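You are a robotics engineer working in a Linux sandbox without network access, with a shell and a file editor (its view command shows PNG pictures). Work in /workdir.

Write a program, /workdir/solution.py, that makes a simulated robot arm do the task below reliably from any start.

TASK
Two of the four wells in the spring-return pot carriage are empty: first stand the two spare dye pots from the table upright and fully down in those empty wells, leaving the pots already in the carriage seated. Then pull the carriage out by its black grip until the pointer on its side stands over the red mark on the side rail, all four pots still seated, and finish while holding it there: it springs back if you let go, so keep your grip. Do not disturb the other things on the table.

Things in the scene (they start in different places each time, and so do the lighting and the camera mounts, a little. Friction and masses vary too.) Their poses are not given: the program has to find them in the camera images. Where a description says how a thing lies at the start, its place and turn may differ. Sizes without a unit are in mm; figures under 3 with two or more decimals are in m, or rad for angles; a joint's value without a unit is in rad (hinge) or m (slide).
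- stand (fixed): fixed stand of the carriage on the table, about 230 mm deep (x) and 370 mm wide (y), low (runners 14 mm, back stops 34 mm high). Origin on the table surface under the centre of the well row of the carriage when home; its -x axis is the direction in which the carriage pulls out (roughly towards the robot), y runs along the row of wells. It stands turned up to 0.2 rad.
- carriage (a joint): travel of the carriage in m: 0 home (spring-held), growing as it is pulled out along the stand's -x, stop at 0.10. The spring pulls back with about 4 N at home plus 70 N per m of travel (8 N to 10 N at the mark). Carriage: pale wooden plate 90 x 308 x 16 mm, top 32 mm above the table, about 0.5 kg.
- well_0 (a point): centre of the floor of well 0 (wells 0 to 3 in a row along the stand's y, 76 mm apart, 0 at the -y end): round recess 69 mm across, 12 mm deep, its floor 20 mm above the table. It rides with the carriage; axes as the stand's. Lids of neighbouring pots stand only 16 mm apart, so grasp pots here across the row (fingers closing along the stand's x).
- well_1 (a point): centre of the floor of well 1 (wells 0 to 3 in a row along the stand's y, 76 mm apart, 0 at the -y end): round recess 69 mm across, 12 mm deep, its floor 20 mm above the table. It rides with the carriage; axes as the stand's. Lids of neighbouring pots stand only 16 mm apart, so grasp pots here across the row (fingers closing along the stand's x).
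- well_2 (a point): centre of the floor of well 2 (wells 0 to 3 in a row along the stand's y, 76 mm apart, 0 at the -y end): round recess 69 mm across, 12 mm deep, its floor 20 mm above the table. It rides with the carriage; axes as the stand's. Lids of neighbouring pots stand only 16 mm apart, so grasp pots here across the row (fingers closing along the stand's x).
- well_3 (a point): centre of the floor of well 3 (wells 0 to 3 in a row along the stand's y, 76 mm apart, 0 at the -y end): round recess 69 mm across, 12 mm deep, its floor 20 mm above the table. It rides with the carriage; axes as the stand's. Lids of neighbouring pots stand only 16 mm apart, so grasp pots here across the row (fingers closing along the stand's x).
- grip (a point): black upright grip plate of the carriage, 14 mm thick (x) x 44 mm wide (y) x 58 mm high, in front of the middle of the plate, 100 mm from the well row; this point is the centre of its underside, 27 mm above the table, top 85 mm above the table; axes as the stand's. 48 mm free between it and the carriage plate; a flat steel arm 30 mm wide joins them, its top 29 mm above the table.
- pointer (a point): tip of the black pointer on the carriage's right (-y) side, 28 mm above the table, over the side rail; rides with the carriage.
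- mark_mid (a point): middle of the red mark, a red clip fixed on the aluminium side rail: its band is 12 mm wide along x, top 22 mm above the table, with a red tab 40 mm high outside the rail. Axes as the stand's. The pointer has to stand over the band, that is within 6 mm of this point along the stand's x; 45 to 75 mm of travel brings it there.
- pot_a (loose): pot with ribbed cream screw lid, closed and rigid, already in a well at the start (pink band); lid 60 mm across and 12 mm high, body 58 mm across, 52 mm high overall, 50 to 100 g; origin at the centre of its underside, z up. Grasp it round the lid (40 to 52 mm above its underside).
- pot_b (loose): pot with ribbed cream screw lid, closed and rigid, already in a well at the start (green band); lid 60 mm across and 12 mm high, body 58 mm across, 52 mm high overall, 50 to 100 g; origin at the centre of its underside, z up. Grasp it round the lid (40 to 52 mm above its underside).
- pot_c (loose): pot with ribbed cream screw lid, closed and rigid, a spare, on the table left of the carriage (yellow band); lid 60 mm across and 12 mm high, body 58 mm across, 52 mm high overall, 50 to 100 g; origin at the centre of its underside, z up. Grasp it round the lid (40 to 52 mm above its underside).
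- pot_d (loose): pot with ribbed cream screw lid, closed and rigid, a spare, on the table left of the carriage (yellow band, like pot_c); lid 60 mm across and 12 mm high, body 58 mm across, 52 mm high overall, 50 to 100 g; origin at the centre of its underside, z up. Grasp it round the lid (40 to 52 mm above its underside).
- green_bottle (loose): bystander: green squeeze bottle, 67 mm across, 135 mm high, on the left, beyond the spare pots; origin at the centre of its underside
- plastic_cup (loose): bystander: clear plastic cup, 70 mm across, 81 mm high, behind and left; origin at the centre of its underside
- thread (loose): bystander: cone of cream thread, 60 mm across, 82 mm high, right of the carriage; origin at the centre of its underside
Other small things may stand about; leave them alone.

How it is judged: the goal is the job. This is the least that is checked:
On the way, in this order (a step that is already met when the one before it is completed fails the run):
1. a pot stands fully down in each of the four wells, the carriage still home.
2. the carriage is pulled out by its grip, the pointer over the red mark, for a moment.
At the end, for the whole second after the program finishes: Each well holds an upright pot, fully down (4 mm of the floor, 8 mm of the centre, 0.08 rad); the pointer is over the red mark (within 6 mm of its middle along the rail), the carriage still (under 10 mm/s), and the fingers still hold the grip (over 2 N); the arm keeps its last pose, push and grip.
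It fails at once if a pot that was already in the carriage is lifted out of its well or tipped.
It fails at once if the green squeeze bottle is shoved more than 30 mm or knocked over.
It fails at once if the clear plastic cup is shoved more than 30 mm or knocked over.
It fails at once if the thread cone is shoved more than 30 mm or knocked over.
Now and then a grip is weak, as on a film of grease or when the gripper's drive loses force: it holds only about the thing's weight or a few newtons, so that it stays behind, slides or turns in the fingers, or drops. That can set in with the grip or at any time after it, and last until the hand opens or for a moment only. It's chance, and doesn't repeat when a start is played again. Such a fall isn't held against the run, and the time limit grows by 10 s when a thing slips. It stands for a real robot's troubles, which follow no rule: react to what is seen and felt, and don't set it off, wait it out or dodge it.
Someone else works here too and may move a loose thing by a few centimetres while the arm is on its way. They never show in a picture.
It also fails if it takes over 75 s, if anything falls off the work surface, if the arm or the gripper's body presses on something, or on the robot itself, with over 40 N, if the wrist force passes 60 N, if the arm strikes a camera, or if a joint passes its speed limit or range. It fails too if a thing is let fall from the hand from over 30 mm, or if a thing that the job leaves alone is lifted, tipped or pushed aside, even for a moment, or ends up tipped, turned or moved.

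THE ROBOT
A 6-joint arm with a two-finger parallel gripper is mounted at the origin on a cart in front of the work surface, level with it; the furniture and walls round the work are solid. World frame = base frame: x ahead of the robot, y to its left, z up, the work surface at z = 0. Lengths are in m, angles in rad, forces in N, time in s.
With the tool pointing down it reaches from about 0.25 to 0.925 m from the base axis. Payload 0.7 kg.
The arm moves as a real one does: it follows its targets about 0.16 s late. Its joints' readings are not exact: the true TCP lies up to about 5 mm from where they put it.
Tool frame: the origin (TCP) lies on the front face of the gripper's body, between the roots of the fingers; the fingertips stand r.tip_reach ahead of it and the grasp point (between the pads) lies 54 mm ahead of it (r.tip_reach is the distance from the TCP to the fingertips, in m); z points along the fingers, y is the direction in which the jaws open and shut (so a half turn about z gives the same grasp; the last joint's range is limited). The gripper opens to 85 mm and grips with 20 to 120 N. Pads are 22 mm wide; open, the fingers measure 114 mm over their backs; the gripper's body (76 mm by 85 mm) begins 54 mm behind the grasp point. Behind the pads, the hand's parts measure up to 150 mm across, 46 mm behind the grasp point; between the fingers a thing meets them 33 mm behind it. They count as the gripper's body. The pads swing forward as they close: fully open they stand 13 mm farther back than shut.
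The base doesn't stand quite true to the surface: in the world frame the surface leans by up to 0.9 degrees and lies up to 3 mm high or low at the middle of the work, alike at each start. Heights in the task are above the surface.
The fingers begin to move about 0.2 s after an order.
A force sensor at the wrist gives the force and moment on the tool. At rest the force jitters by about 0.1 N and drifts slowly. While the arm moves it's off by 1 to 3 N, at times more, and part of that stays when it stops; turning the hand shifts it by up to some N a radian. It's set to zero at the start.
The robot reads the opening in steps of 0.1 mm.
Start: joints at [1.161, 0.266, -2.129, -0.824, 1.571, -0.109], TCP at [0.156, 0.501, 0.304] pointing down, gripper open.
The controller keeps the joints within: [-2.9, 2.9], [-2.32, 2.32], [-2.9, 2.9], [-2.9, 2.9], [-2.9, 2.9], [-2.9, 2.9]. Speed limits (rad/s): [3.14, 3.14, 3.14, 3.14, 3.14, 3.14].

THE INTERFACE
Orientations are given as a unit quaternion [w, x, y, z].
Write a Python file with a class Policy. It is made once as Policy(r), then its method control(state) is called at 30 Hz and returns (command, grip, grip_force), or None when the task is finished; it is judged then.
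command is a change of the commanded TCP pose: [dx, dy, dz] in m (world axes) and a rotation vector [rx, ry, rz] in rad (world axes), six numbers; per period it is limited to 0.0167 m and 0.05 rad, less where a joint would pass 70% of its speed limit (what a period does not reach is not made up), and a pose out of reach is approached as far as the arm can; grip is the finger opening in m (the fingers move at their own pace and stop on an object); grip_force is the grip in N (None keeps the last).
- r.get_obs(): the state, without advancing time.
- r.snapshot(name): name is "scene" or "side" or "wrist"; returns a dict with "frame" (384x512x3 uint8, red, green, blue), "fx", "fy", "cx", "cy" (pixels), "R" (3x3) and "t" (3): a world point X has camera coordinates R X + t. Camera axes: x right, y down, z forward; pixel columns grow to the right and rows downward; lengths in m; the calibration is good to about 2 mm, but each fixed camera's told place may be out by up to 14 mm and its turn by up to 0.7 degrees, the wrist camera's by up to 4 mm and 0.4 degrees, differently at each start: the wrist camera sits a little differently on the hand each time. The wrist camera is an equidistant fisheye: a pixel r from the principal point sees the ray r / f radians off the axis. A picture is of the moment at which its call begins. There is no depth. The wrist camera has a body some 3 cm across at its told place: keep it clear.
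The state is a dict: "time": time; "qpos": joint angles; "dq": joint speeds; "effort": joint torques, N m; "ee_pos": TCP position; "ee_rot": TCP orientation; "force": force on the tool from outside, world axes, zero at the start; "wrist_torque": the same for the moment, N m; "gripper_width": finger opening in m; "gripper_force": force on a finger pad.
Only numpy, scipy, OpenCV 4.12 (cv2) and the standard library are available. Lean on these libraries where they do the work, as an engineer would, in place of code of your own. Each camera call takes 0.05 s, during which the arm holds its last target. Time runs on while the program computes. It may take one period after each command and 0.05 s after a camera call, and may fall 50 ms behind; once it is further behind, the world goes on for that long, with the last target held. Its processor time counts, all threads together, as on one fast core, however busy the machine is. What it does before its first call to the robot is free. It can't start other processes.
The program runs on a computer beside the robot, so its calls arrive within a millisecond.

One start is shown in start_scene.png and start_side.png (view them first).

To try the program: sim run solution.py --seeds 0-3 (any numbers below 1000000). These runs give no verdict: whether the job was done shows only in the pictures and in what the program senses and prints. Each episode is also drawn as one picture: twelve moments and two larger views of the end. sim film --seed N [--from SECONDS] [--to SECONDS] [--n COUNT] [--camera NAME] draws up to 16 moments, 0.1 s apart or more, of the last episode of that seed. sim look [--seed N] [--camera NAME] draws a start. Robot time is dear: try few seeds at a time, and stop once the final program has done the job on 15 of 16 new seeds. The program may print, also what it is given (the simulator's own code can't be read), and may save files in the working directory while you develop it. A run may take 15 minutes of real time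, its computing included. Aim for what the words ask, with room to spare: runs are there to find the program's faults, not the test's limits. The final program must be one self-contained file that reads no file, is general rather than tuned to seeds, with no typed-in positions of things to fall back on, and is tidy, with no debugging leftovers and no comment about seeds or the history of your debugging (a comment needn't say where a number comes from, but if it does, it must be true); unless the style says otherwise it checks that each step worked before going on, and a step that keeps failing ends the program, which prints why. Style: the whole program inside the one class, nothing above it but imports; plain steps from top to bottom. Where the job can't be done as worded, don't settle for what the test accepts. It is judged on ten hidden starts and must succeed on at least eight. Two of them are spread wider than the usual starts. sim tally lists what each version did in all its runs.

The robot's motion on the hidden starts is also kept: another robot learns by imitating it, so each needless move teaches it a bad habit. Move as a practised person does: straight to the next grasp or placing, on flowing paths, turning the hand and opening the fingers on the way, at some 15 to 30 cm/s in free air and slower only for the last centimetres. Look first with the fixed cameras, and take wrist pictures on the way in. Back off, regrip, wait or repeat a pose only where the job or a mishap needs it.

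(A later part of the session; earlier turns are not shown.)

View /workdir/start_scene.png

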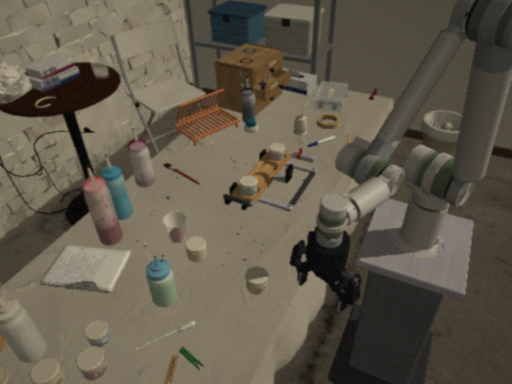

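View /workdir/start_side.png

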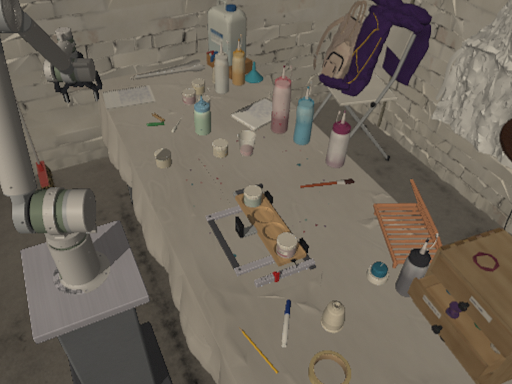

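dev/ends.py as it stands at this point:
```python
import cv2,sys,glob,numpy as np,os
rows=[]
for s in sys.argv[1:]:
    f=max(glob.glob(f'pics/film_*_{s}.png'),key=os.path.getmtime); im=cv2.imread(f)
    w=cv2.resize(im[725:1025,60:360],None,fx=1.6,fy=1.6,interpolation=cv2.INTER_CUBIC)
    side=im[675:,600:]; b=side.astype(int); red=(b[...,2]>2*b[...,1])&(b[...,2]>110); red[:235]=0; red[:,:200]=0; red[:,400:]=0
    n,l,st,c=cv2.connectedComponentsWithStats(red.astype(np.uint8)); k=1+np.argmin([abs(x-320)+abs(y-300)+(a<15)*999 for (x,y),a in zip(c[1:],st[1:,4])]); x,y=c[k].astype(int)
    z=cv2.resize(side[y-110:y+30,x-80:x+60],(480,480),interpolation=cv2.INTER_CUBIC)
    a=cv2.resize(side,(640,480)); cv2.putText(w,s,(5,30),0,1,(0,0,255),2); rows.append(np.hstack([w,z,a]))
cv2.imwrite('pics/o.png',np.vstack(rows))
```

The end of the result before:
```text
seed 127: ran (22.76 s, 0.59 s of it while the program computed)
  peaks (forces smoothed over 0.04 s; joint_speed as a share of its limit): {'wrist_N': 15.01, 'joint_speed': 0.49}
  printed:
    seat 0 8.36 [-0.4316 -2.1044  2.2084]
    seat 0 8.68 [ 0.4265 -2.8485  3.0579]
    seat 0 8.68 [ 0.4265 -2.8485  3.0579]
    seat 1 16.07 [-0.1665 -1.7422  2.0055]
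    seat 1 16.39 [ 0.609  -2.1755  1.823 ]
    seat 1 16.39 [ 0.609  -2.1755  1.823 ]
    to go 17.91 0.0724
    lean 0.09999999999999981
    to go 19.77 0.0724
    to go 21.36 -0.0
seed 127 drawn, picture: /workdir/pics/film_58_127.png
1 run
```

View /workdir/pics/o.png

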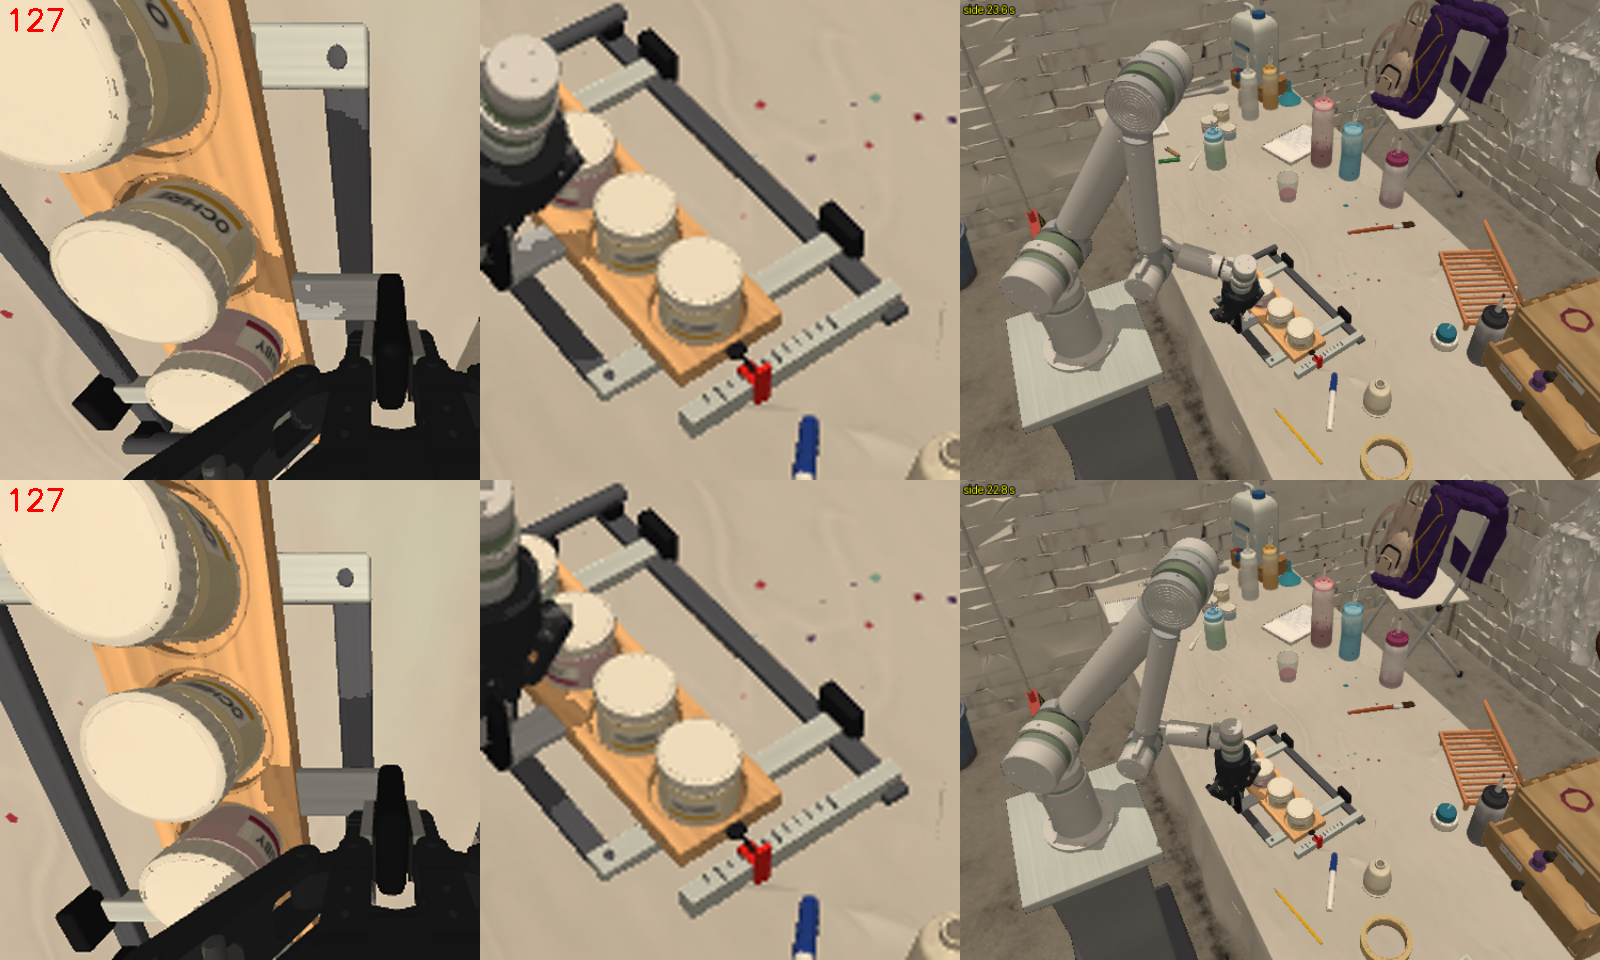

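```bash
cd /workdir && md5sum solution.py; sim run solution.py --seeds 130-133 | grep -v drawn; python3 dev/ends.py 130 131 132 133
```

View /workdir/pics/o.png

```text
cafef802a903793a45bfc7df69091333  solution.py
seed 130: ran (21.38 s, 0.53 s of it while the program computed)
  peaks (forces smoothed over 0.04 s; joint_speed as a share of its limit): {'wrist_N': 17.97, 'joint_speed': 0.34}; upsets: ['pot_c was moved 34 mm at 5.7 s']
seed 131: ran (21.59 s, 0.64 s of it while the program computed)
  peaks (forces smoothed over 0.04 s; joint_speed as a share of its limit): {'wrist_N': 19.9, 'joint_speed': 0.29}
seed 132: ran (19.27 s, 0.62 s of it while the program computed)
  peaks (forces smoothed over 0.04 s; joint_speed as a share of its limit): {'wrist_N': 18.54, 'joint_speed': 0.35}
seed 133: ran (19.67 s, 0.6 s of it while the program computed)
  peaks (forces smoothed over 0.04 s; joint_speed as a share of its limit): {'wrist_N': 18.63, 'joint_speed': 0.35}; upsets: ['pot_c was moved 21 mm at 2.9 s']
4 run
```

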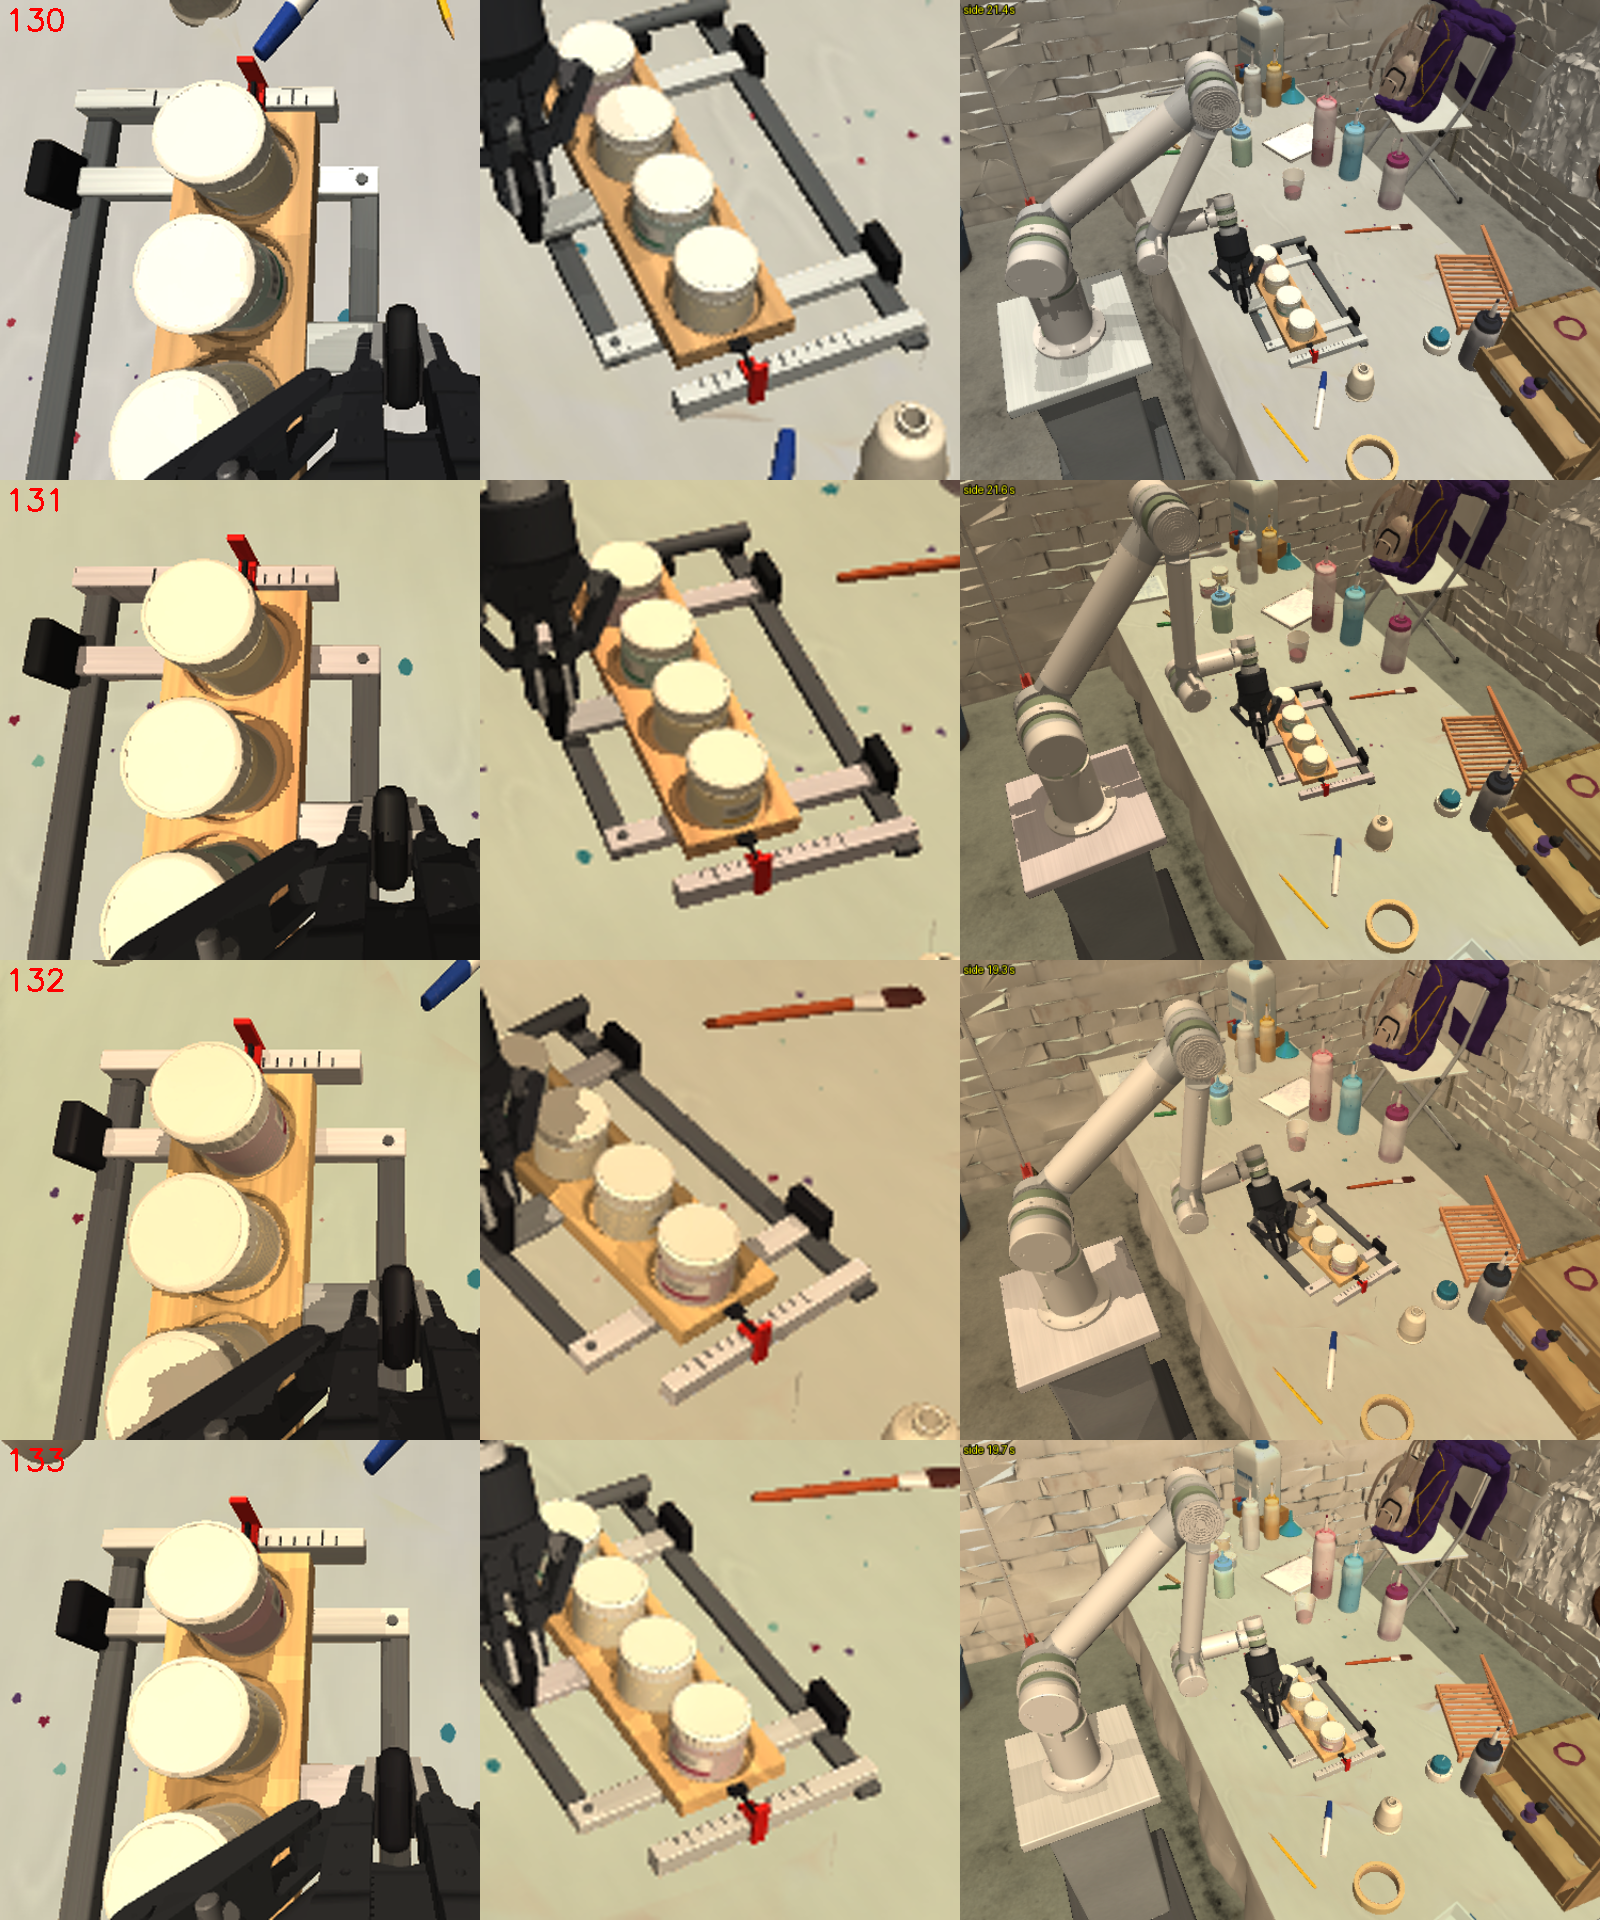

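```bash
cd /workdir && sim run solution.py --seeds 134-137 | grep -v drawn; python3 dev/ends.py 134 135 136 137
```

View /workdir/pics/o.png

```text
seed 134: ran (18.08 s, 0.7 s of it while the program computed)
  peaks (forces smoothed over 0.04 s; joint_speed as a share of its limit): {'wrist_N': 14.89, 'joint_speed': 0.33}; upsets: ['pot_c was moved 31 mm at 8.5 s']
seed 135: ran (19.18 s, 0.58 s of it while the program computed)
  peaks (forces smoothed over 0.04 s; joint_speed as a share of its limit): {'wrist_N': 18.56, 'joint_speed': 0.32}
seed 136: ran (20.72 s, 0.69 s of it while the program computed)
  peaks (forces smoothed over 0.04 s; joint_speed as a share of its limit): {'wrist_N': 20.86, 'joint_speed': 0.34}; upsets: ['pot_c was moved 29 mm at 2.8 s']
seed 137: ran (19.59 s, 0.62 s of it while the program computed)
  peaks (forces smoothed over 0.04 s; joint_speed as a share of its limit): {'wrist_N': 17.19, 'joint_speed': 0.32}; upsets: ['pot_c was moved 26 mm at 2.5 s']
4 run
```

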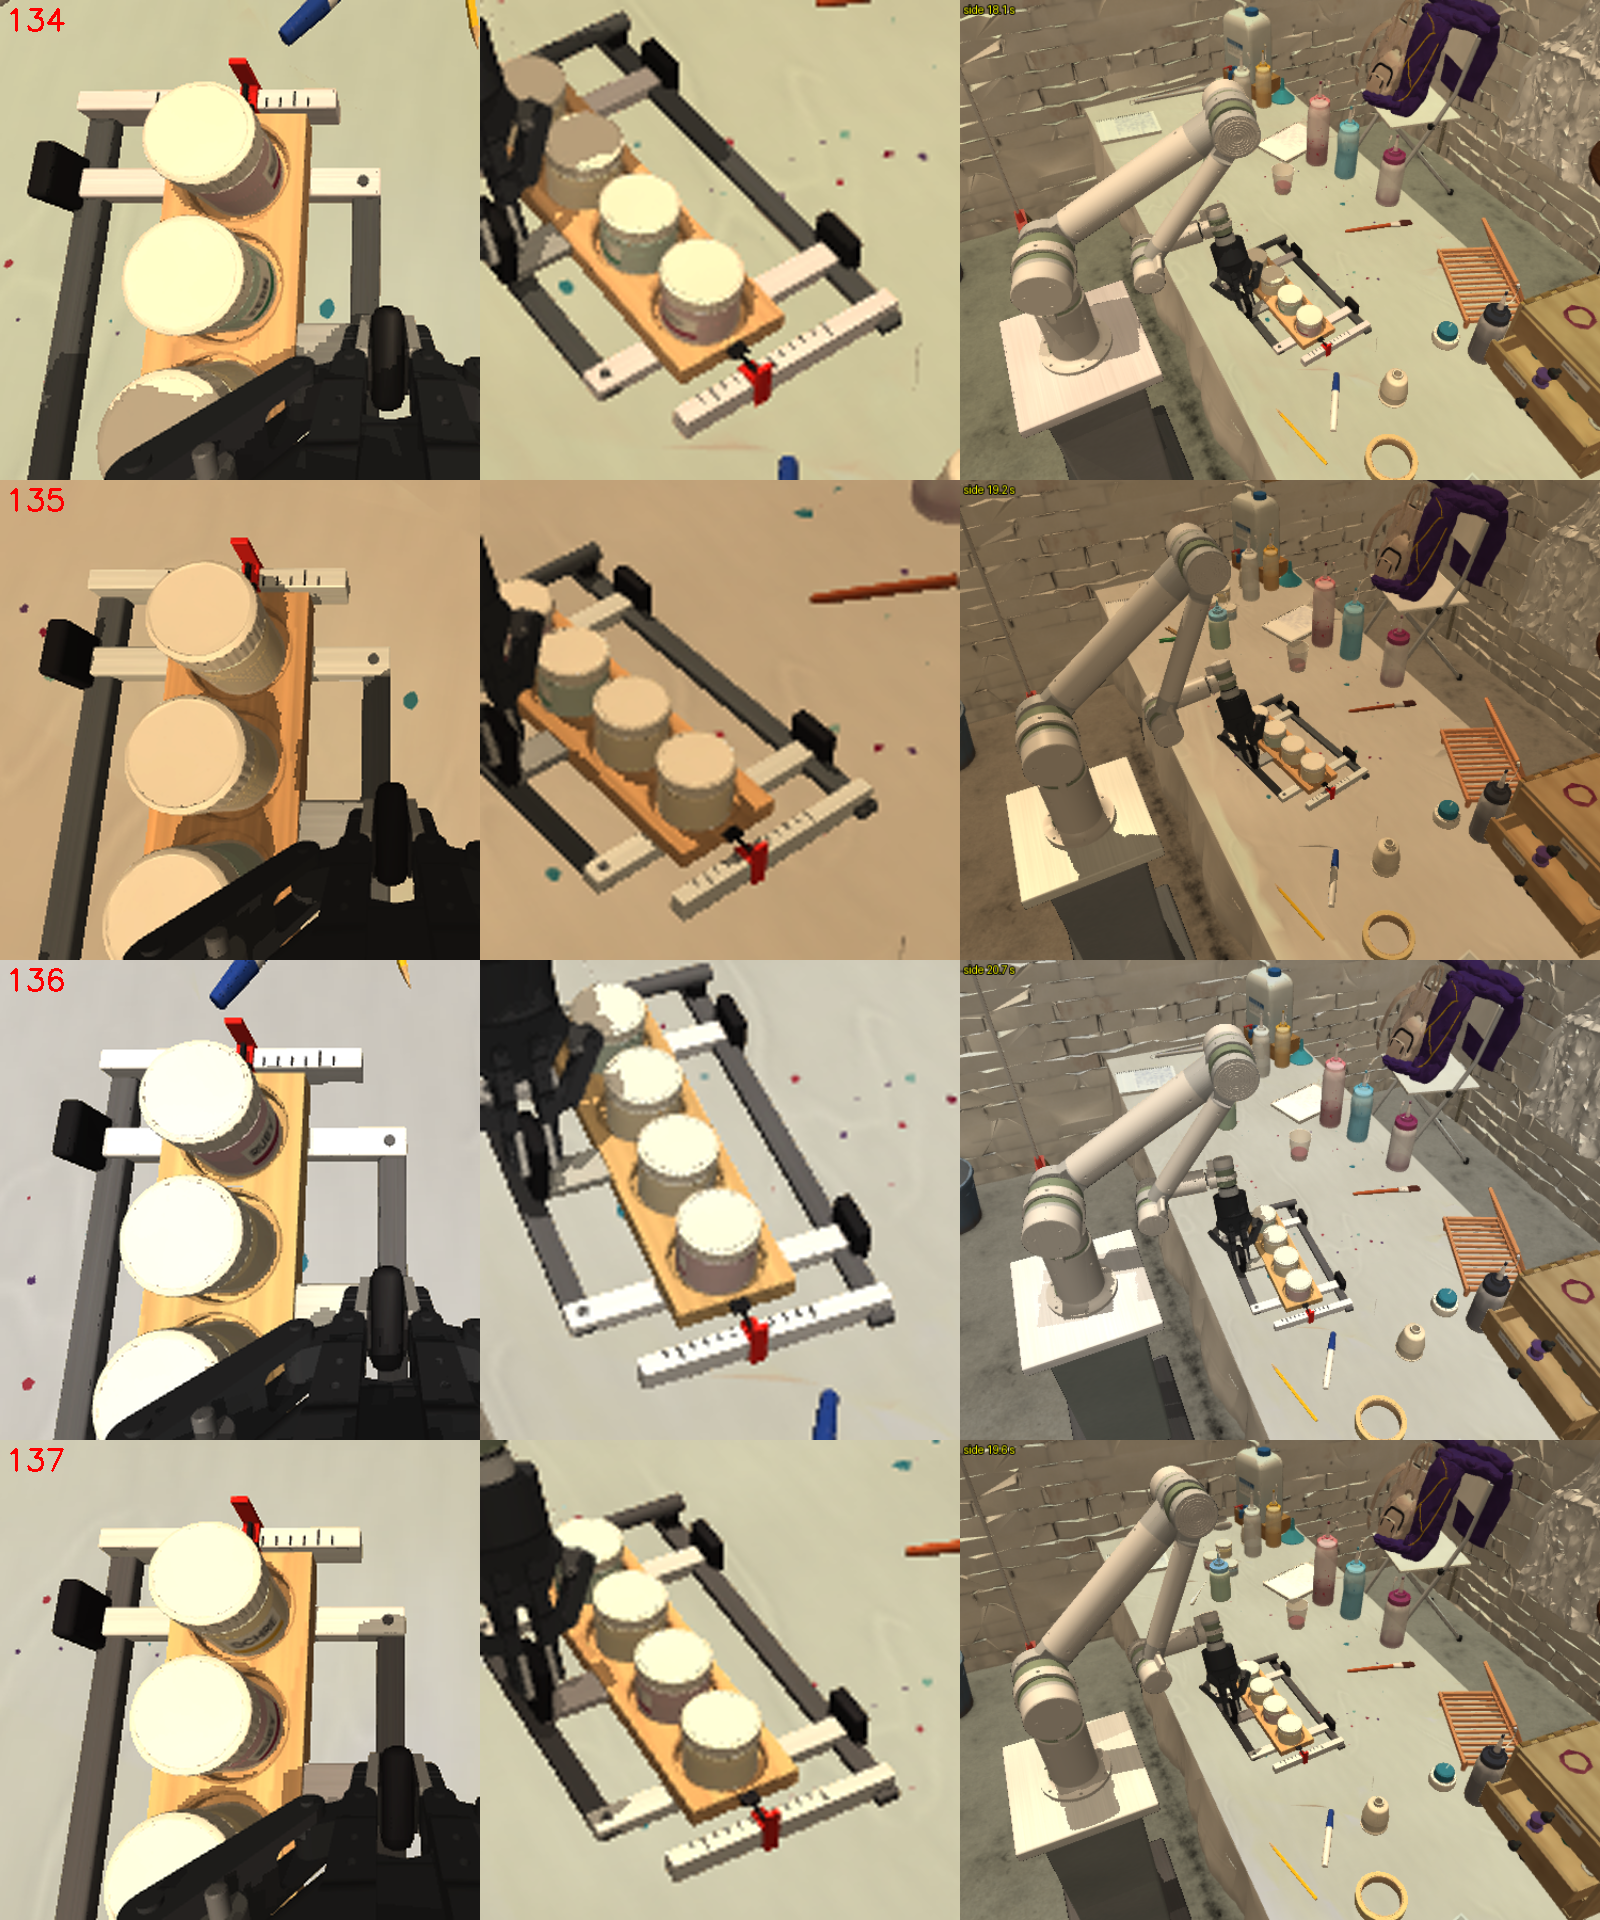

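```bash
cd /workdir && sim run solution.py --seeds 138-141 | grep -v drawn; python3 dev/ends.py 138 139 140 141
```

View /workdir/pics/o.png

```text
seed 138: ran (19.22 s, 0.68 s of it while the program computed)
  peaks (forces smoothed over 0.04 s; joint_speed as a share of its limit): {'wrist_N': 10.3, 'joint_speed': 0.33}
seed 139: ran (20.13 s, 0.65 s of it while the program computed)
  peaks (forces smoothed over 0.04 s; joint_speed as a share of its limit): {'wrist_N': 19.17, 'joint_speed': 0.36}
seed 140: ran (19.56 s, 0.57 s of it while the program computed)
  peaks (forces smoothed over 0.04 s; joint_speed as a share of its limit): {'wrist_N': 30.1, 'joint_speed': 0.38}; upsets: ['pot_c was moved 17 mm at 3.6 s']
seed 141: ran (20.13 s, 0.62 s of it while the program computed)
  peaks (forces smoothed over 0.04 s; joint_speed as a share of its limit): {'wrist_N': 19.82, 'joint_speed': 0.36}; upsets: ['pot_c was moved 33 mm at 3.0 s']
4 run
```

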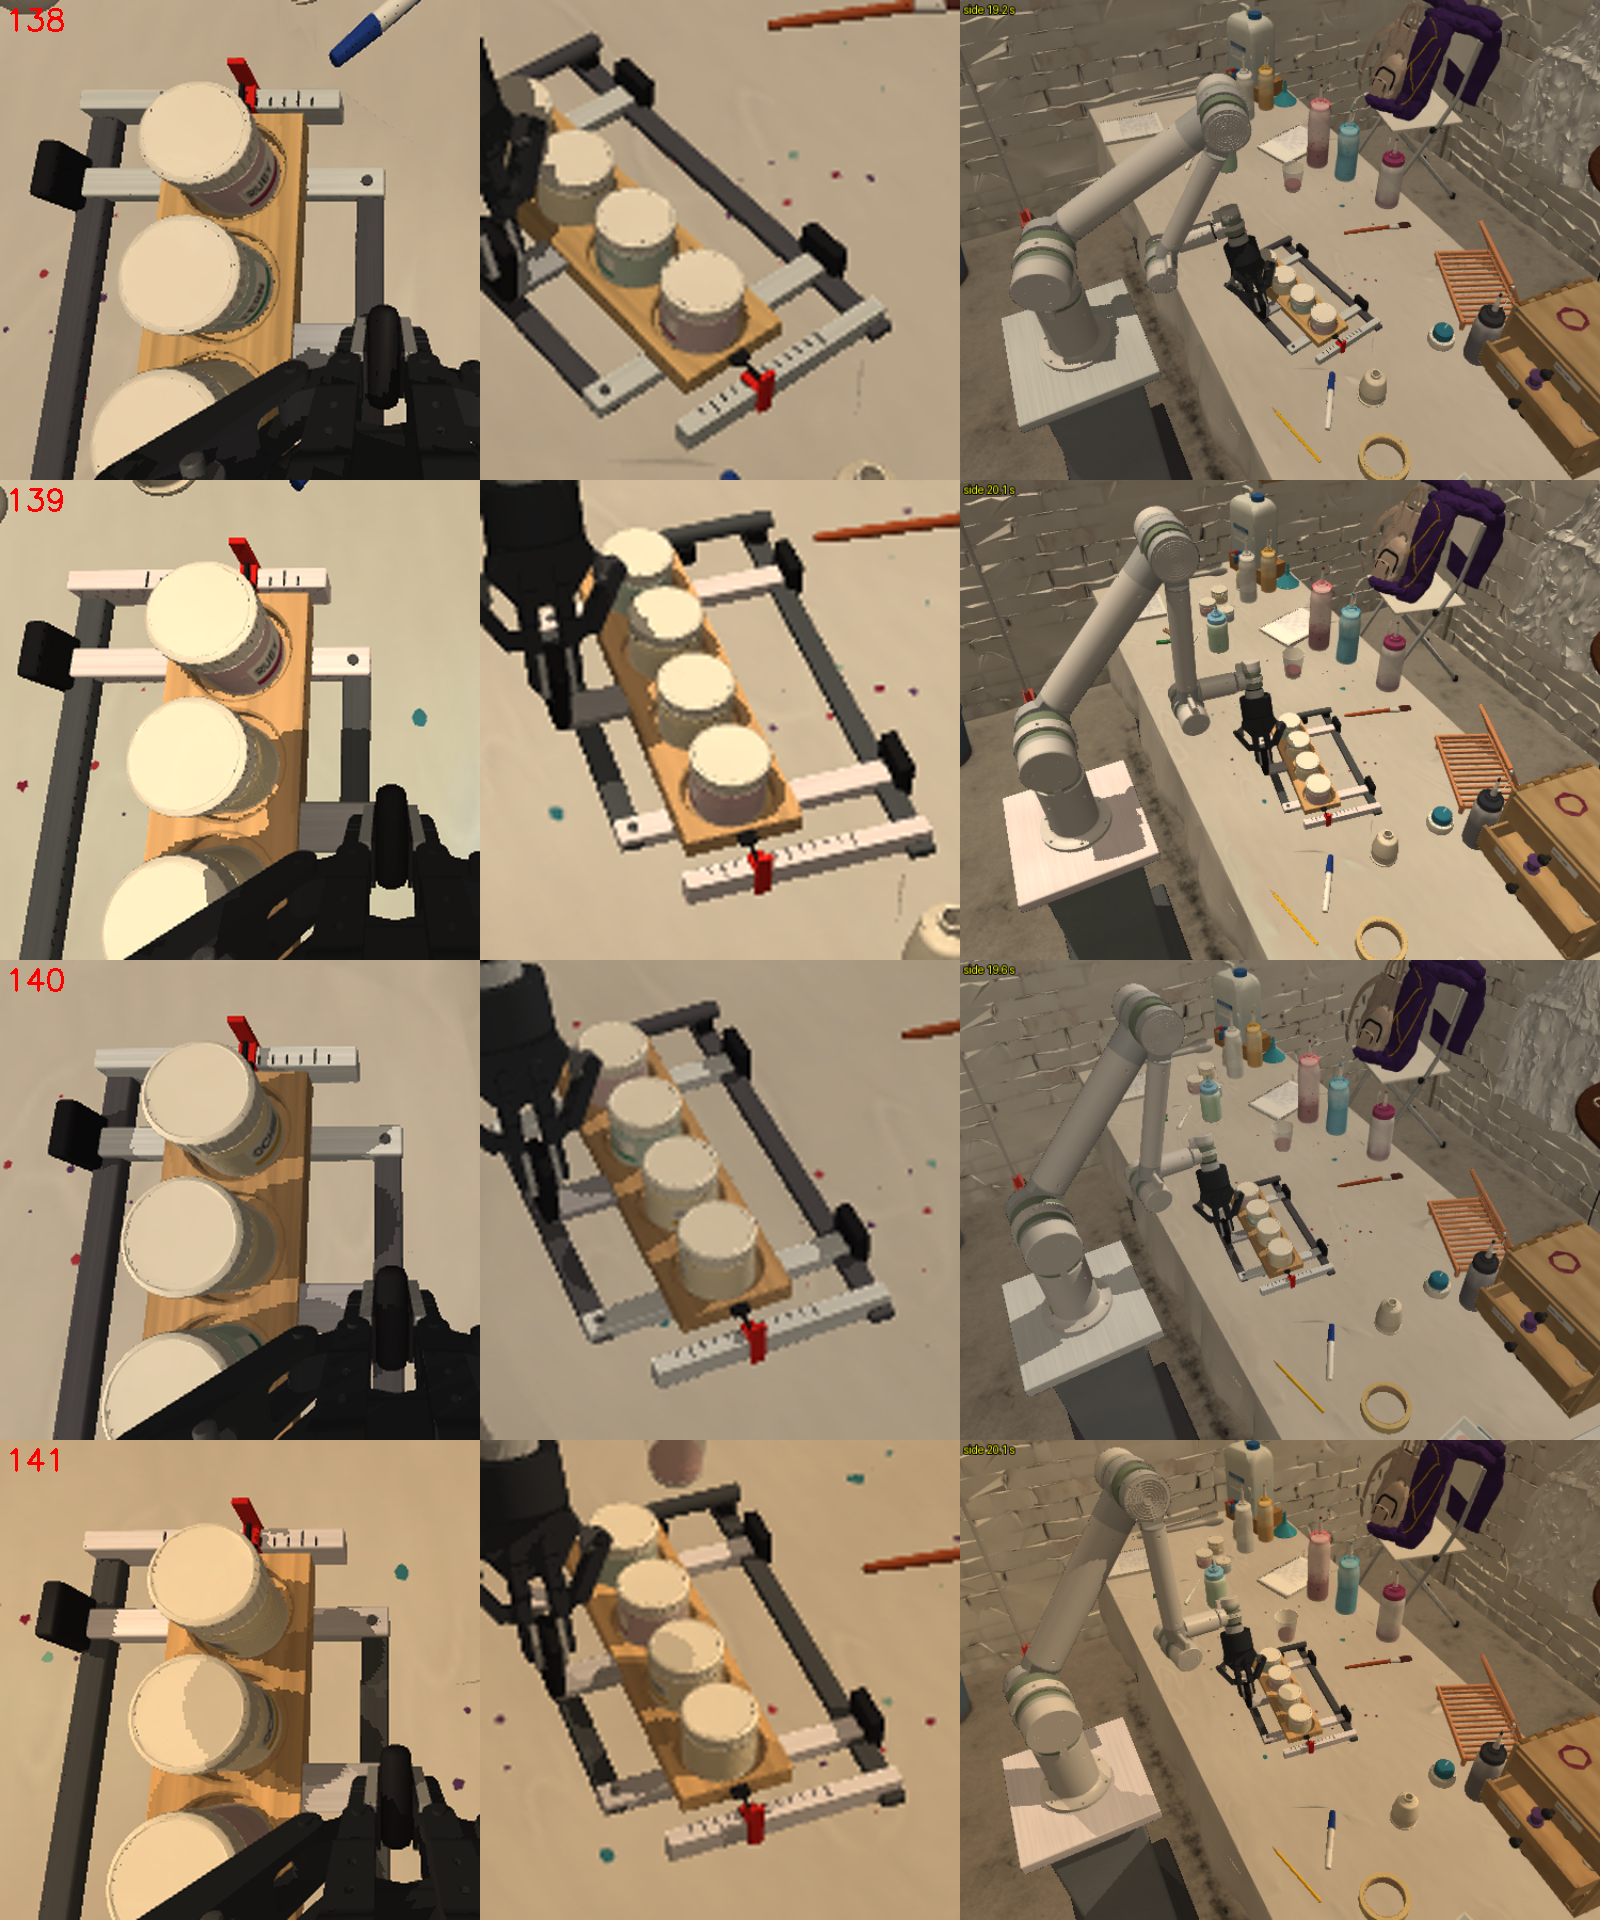

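```bash
cd /workdir && sim run solution.py --seeds 142-145 | grep -v drawn; python3 dev/ends.py 142 143 144 145; md5sum solution.py; sim tally
```

View /workdir/pics/o.png

```text
seed 142: ran (19.14 s, 0.62 s of it while the program computed)
  peaks (forces smoothed over 0.04 s; joint_speed as a share of its limit): {'wrist_N': 12.08, 'joint_speed': 0.3}
seed 143: ran (19.02 s, 0.63 s of it while the program computed)
  peaks (forces smoothed over 0.04 s; joint_speed as a share of its limit): {'wrist_N': 20.22, 'joint_speed': 0.34}
seed 144: ran (21.69 s, 0.57 s of it while the program computed)
  peaks (forces smoothed over 0.04 s; joint_speed as a share of its limit): {'wrist_N': 19.98, 'joint_speed': 0.35}; upsets: ['pot_c was moved 30 mm at 2.6 s']
seed 145: ran (19.97 s, 0.62 s of it while the program computed)
  peaks (forces smoothed over 0.04 s; joint_speed as a share of its limit): {'wrist_N': 18.14, 'joint_speed': 0.33}
4 run
cafef802a903793a45bfc7df69091333  solution.py
versions 1-18: 25 runs
version 19, dev/logged.py: 1 runs, on seeds 8; peak wrist force 9 N, highest fall 76 mm, largest shift of a thing to be left alone 0 mm
version 20, dev/logged.py: 1 runs, on seeds 23; peak wrist force 20 N, highest fall 0 mm, largest shift of a thing to be left alone 0 mm
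version 21, dev/logged.py: 1 runs, on seeds 24; peak wrist force 19 N, highest fall 74 mm, largest shift of a thing to be left alone 0 mm
version 22, solution.py: 4 runs, on seeds 100-103; peak wrist force 30 N, highest fall 2 mm, largest shift of a thing to be left alone 0 mm
version 23, dev/logged.py: 1 runs, on seeds 103; peak wrist force 20 N, highest fall 0 mm, largest shift of a thing to be left alone 0 mm
version 24, dev/logged.py: 2 runs, on seeds 26,103; peak wrist force 19 N, highest fall 0 mm, largest shift of a thing to be left alone 0 mm
version 25, solution.py: 12 runs, on seeds 104-115; peak wrist force 25 N, highest fall 0 mm, largest shift of a thing to be left alone 0 mm
version 26, dev/logged.py: 1 runs, on seeds 114; peak wrist force 20 N, highest fall 0 mm, largest shift of a thing to be left alone 0 mm
version 27, solution.py: 8 runs, on seeds 120-127; peak wrist force 24 N, highest fall 0 mm, largest shift of a thing to be left alone 0 mm
version 28, dev/logged.py: 1 runs, on seeds 127; peak wrist force 34 N, highest fall 0 mm, largest shift of a thing to be left alone 0 mm
version 29, dev/logged.py: 1 runs, on seeds 127; peak wrist force 15 N, highest fall 0 mm, largest shift of a thing to be left alone 0 mm
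version 30, solution.py as it stands: 16 runs, on seeds 130-145; peak wrist force 30 N, highest fall 0 mm, largest shift of a thing to be left alone 0 mm
```

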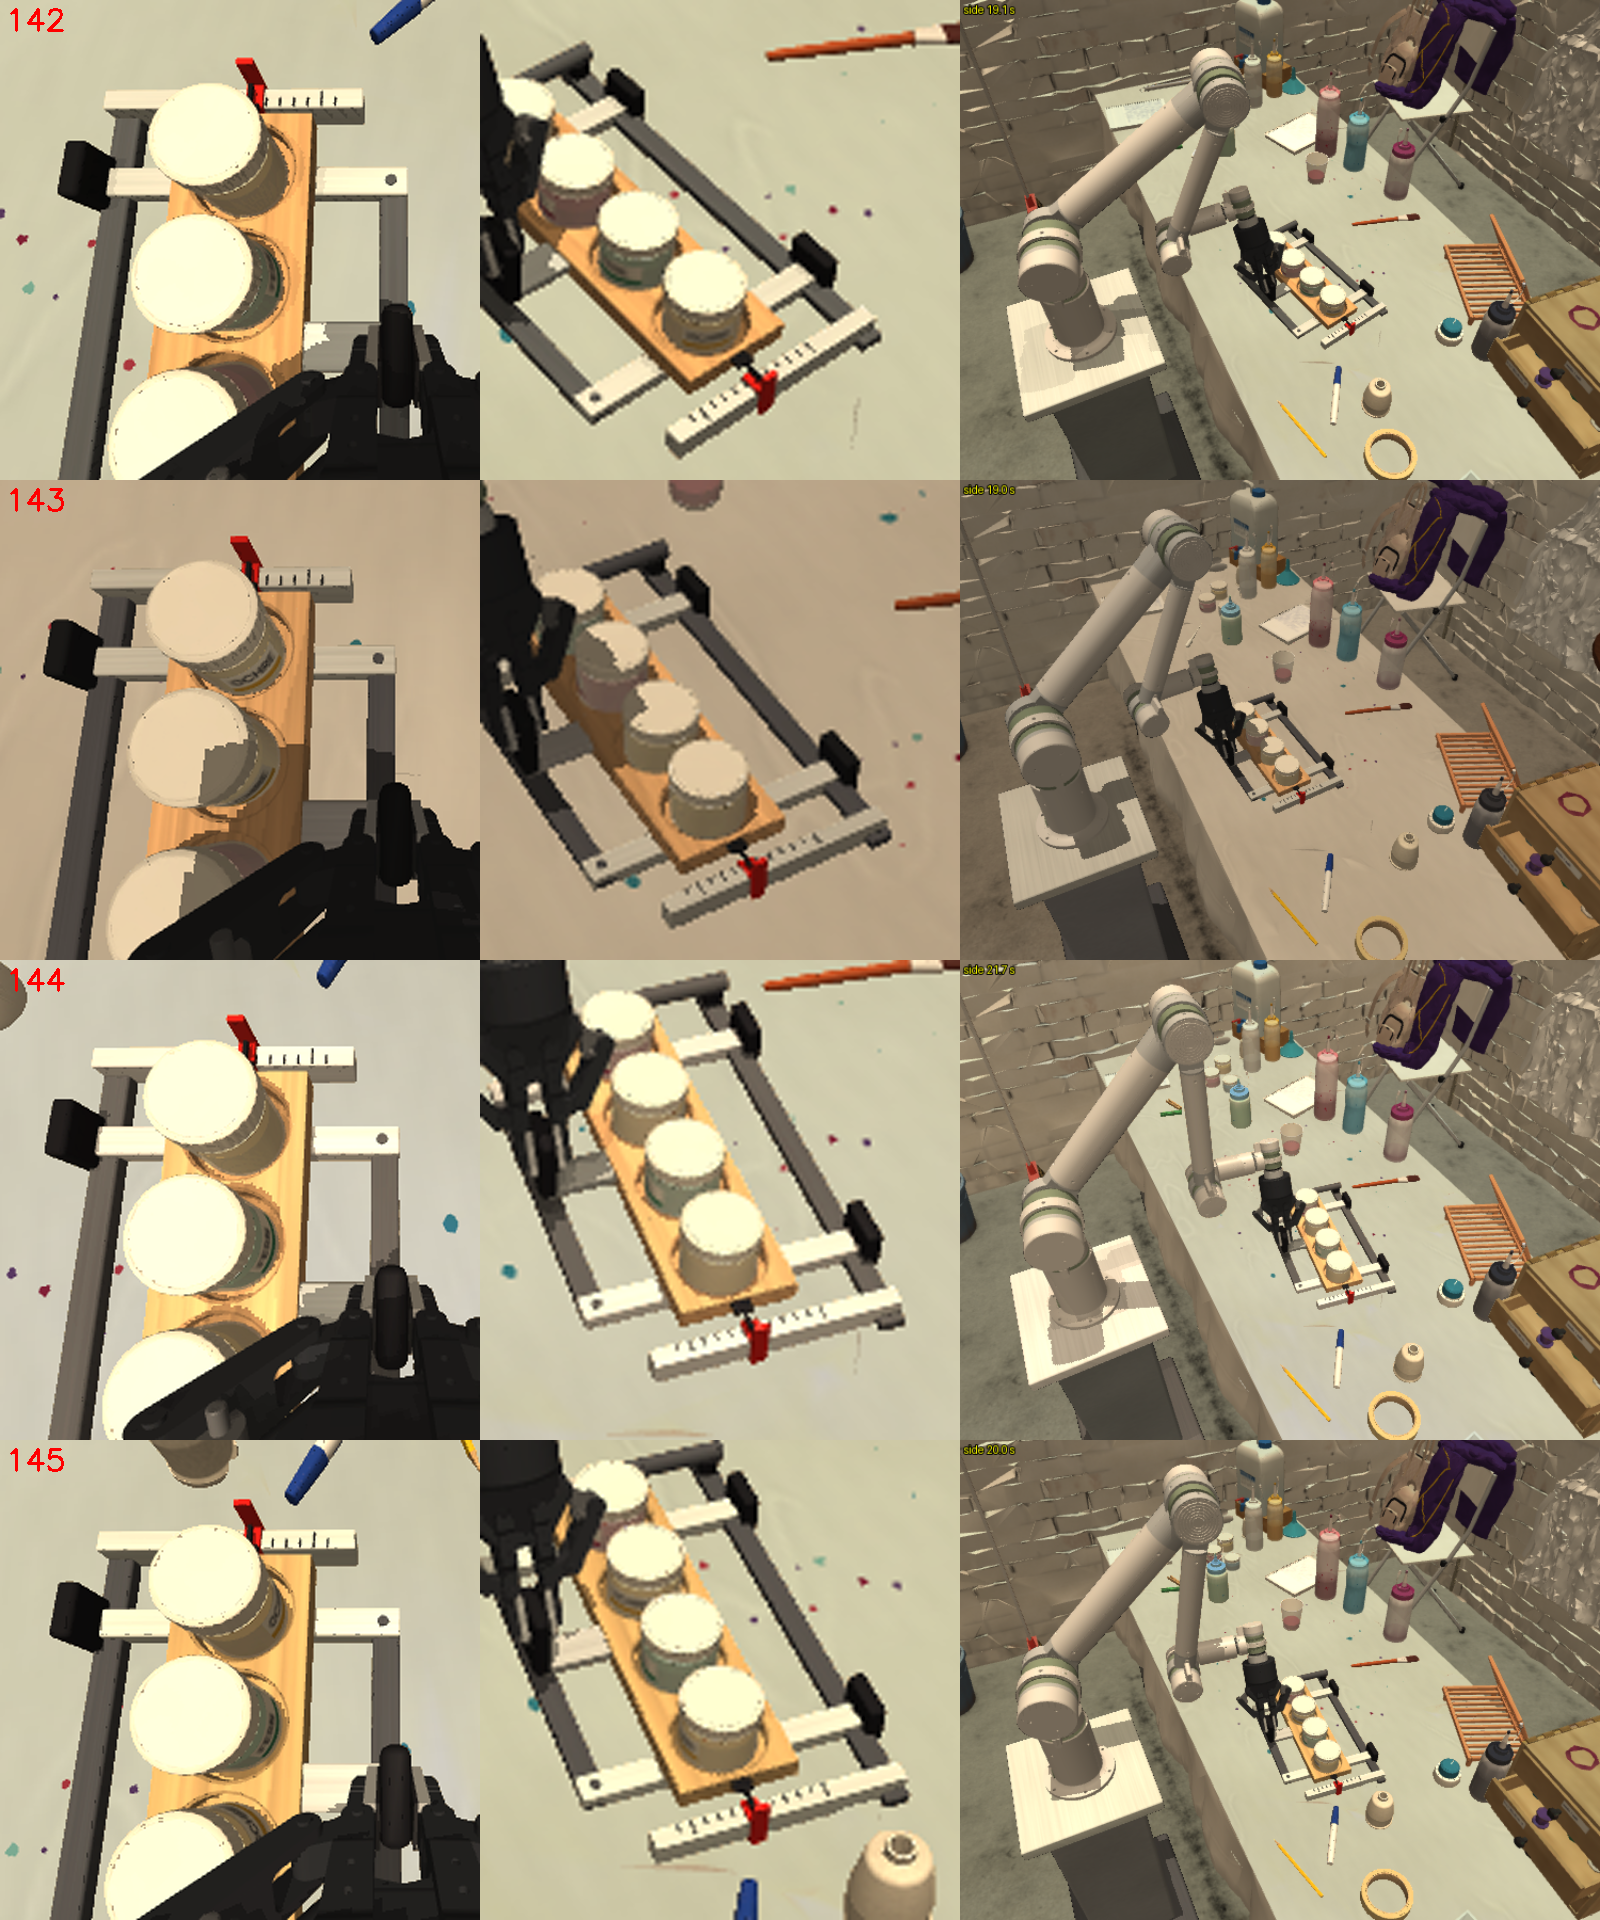

